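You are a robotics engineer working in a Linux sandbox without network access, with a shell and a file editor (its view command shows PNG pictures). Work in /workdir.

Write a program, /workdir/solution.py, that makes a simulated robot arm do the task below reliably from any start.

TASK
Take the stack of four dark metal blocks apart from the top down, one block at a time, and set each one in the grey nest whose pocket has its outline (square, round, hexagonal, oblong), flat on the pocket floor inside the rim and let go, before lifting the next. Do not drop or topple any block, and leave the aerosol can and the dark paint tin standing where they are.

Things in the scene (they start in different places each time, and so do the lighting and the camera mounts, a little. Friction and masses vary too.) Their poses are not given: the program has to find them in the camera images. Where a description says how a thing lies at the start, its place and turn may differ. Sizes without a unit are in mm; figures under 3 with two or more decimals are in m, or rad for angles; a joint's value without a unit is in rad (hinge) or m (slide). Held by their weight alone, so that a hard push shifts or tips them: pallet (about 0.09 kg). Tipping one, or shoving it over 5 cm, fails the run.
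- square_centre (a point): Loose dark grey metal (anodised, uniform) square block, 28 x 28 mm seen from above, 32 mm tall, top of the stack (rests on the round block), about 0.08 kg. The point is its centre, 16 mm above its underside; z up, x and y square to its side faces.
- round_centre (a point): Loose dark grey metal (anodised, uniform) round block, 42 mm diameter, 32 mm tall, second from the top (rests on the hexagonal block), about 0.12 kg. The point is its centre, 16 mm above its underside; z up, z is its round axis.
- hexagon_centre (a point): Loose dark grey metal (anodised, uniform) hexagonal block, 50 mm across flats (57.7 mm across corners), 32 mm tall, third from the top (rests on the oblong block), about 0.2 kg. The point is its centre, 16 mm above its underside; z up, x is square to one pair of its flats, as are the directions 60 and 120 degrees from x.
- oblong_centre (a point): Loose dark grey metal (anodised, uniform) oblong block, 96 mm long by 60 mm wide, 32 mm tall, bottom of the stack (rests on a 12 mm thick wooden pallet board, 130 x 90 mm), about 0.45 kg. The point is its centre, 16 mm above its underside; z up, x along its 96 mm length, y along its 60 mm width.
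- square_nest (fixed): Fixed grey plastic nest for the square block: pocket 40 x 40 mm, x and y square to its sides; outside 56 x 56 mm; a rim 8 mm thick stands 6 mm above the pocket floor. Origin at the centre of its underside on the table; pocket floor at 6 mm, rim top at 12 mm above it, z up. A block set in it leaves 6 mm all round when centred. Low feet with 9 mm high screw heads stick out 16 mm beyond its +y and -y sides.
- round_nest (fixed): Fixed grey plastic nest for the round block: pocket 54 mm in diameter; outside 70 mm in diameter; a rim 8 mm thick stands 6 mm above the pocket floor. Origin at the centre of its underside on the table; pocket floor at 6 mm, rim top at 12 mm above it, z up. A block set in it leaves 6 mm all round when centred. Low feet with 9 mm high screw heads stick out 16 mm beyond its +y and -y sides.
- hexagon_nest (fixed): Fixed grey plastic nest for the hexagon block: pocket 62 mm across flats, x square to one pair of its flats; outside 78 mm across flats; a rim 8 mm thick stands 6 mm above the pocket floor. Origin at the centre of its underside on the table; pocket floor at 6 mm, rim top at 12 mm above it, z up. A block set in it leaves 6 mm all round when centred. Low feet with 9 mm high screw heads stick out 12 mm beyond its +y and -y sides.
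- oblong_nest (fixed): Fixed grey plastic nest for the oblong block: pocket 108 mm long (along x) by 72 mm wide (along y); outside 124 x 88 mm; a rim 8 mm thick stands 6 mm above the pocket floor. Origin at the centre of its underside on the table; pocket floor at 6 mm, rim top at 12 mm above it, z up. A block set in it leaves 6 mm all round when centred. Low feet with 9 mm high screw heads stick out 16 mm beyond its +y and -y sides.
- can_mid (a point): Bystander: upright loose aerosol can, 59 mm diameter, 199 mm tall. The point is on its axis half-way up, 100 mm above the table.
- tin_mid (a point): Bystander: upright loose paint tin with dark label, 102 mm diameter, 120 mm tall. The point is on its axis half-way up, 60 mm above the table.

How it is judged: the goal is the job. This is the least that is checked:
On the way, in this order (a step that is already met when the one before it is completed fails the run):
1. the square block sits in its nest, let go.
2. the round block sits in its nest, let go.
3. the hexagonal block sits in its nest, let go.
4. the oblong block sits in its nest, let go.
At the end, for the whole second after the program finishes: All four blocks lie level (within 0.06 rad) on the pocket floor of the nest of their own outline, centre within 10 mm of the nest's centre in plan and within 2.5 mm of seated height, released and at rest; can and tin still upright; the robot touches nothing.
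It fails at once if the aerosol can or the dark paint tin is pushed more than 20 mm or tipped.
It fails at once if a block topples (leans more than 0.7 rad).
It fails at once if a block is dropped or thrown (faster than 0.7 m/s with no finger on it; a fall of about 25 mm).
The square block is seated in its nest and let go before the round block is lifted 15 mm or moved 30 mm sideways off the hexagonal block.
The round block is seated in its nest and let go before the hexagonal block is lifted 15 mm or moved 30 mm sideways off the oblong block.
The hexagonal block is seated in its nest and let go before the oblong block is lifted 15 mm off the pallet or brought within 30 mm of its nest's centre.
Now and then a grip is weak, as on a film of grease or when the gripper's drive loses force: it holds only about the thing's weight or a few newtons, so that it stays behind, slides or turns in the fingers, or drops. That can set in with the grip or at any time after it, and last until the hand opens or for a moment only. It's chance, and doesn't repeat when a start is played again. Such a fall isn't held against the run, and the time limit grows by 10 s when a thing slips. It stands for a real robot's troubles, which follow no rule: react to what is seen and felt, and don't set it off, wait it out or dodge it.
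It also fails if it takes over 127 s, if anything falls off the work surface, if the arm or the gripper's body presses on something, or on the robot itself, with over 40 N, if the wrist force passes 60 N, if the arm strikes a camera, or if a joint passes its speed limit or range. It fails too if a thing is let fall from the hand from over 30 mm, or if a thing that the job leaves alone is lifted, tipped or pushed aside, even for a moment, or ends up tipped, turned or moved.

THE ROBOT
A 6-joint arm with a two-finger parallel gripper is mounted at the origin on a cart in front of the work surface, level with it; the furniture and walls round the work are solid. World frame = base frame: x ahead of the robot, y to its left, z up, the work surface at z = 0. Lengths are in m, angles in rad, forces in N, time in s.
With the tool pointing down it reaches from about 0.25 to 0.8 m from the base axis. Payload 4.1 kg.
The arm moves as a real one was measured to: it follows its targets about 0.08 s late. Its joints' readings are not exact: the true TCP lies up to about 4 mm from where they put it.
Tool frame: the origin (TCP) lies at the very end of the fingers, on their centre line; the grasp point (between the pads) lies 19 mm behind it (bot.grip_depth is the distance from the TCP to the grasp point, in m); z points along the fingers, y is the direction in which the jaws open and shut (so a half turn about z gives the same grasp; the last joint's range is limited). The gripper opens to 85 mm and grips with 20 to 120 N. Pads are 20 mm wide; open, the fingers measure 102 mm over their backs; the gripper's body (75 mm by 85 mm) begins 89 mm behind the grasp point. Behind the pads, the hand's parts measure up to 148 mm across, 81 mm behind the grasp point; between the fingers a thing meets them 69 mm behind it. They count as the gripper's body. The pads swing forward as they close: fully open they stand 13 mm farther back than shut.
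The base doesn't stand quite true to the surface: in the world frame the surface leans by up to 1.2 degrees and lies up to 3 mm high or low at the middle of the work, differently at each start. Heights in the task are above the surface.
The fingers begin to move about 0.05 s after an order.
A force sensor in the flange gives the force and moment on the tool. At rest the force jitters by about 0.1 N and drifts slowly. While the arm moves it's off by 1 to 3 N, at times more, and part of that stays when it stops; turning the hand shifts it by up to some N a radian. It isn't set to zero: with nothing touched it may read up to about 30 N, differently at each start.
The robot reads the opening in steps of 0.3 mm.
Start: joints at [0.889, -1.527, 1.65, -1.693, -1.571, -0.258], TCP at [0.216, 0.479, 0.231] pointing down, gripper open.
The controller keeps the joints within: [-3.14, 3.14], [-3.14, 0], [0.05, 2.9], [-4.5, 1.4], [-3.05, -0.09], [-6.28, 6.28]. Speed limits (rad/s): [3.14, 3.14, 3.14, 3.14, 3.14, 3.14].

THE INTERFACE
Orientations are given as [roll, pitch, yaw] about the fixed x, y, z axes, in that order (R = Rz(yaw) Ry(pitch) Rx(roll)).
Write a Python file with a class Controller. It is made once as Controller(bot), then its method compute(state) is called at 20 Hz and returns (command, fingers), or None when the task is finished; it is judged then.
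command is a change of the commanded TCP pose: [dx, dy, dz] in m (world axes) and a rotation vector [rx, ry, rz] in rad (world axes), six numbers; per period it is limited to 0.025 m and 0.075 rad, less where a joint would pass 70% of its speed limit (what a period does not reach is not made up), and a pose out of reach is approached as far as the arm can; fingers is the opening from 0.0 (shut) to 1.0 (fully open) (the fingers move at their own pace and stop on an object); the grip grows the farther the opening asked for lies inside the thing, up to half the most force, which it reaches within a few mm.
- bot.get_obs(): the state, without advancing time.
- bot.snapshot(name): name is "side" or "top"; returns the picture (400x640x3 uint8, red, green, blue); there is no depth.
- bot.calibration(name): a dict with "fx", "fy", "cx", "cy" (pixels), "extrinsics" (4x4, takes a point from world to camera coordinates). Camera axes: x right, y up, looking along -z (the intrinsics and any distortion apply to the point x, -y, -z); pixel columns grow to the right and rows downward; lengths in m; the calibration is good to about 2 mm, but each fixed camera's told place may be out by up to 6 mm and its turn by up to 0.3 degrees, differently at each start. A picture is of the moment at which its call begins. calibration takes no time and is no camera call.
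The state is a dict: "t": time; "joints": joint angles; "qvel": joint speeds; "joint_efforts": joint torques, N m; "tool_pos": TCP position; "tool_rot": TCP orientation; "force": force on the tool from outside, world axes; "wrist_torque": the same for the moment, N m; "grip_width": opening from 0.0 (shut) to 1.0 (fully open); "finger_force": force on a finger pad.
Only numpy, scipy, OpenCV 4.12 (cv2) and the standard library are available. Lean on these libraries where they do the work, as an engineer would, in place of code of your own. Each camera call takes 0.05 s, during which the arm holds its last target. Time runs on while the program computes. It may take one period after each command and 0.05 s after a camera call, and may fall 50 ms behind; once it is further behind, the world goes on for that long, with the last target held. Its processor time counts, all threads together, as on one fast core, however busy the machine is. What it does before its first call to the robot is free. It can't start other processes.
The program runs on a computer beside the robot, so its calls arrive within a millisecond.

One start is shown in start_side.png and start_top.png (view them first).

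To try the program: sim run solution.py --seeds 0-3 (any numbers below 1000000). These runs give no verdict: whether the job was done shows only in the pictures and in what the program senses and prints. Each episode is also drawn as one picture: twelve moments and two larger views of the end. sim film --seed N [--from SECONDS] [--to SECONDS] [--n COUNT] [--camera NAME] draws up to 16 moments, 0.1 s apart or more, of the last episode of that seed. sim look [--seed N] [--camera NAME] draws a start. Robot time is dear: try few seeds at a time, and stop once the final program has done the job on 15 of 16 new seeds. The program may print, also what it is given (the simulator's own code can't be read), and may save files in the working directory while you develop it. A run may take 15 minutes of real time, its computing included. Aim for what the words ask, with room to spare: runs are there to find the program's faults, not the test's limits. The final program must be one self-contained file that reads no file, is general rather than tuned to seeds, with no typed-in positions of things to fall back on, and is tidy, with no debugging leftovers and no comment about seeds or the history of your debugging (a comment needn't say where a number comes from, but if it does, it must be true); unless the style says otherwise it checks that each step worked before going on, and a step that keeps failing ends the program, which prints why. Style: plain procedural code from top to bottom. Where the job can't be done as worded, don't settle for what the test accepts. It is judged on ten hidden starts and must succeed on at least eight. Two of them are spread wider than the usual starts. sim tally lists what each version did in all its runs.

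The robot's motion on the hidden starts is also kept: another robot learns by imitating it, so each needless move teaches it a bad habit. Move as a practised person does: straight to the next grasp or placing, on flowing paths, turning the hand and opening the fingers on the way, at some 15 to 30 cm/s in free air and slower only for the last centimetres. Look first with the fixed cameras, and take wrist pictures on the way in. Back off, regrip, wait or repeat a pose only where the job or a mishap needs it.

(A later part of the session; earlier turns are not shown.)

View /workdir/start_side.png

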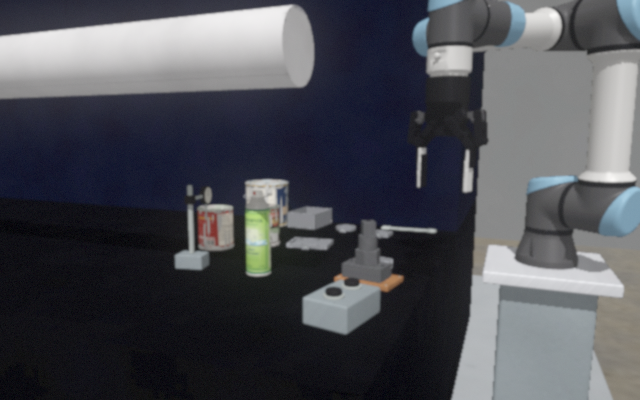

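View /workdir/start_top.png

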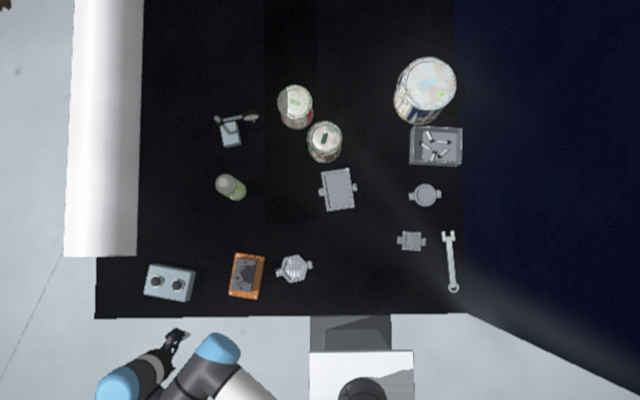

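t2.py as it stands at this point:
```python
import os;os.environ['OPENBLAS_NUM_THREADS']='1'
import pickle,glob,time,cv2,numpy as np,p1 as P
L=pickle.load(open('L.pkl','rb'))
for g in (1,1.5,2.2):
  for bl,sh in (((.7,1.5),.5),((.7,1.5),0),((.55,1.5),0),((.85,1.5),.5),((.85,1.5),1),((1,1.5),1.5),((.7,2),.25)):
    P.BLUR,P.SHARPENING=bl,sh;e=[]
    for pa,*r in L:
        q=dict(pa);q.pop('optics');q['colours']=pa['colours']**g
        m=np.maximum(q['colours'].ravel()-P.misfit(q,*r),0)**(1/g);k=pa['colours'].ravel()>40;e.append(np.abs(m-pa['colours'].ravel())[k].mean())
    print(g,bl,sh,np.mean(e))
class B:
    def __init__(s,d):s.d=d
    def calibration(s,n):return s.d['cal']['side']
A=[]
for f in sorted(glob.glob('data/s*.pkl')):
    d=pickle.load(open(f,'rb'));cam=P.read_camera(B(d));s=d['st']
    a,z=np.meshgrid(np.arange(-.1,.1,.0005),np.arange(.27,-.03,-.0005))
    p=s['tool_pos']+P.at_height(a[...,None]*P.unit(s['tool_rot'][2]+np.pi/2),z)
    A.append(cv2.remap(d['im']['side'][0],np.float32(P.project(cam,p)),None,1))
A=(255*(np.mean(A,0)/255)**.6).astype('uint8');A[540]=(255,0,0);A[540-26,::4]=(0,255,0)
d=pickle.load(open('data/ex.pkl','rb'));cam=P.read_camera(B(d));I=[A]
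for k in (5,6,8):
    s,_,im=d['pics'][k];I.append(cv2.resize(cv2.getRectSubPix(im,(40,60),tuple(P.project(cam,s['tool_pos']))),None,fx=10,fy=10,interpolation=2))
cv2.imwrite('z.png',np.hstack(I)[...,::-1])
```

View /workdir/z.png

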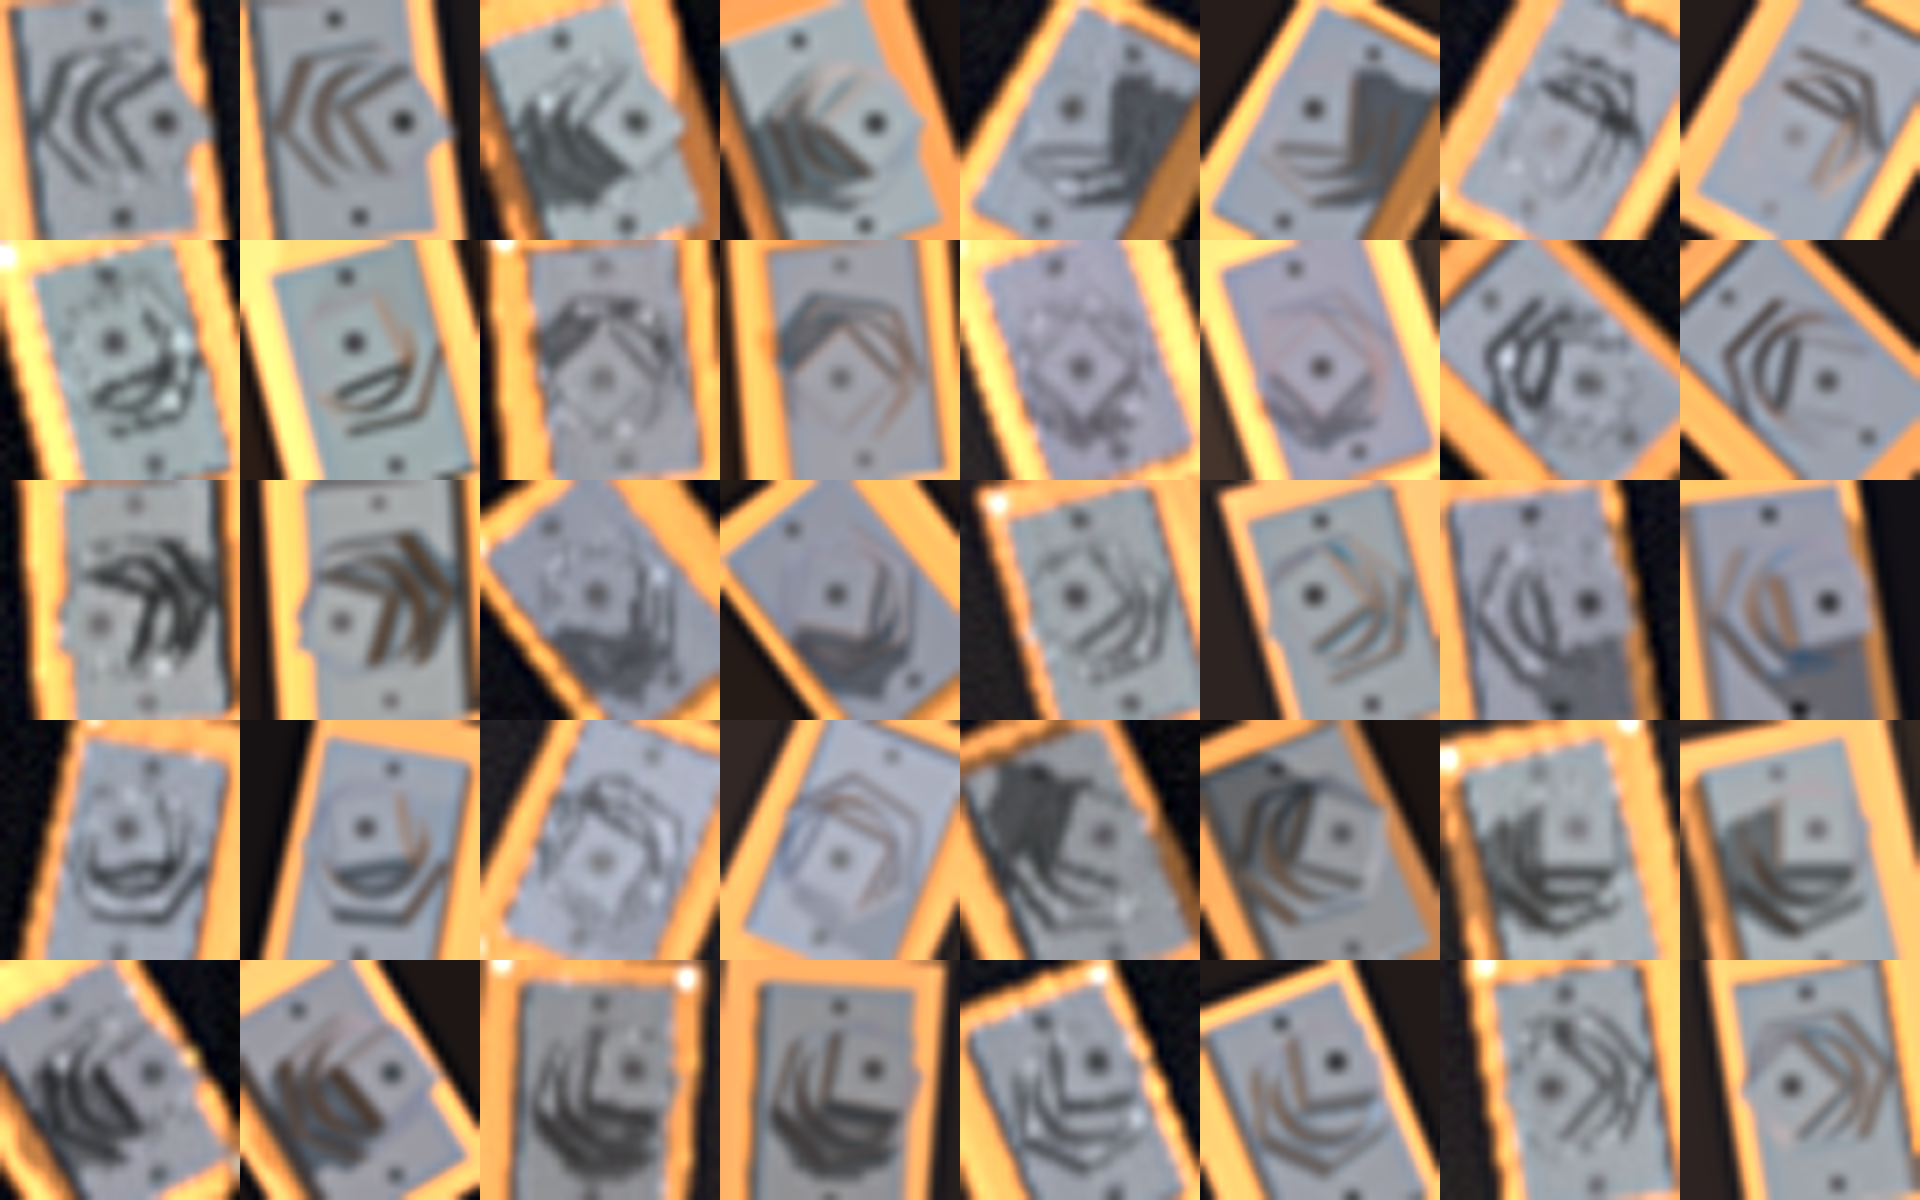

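```bash
cd /workdir; sed -i 's/I=\[A\]/I=[A[:600]]/; s/for g in (1,1.5,2.2)/for g in ()/' t2.py; python3 t2.py
```

View /workdir/z.png

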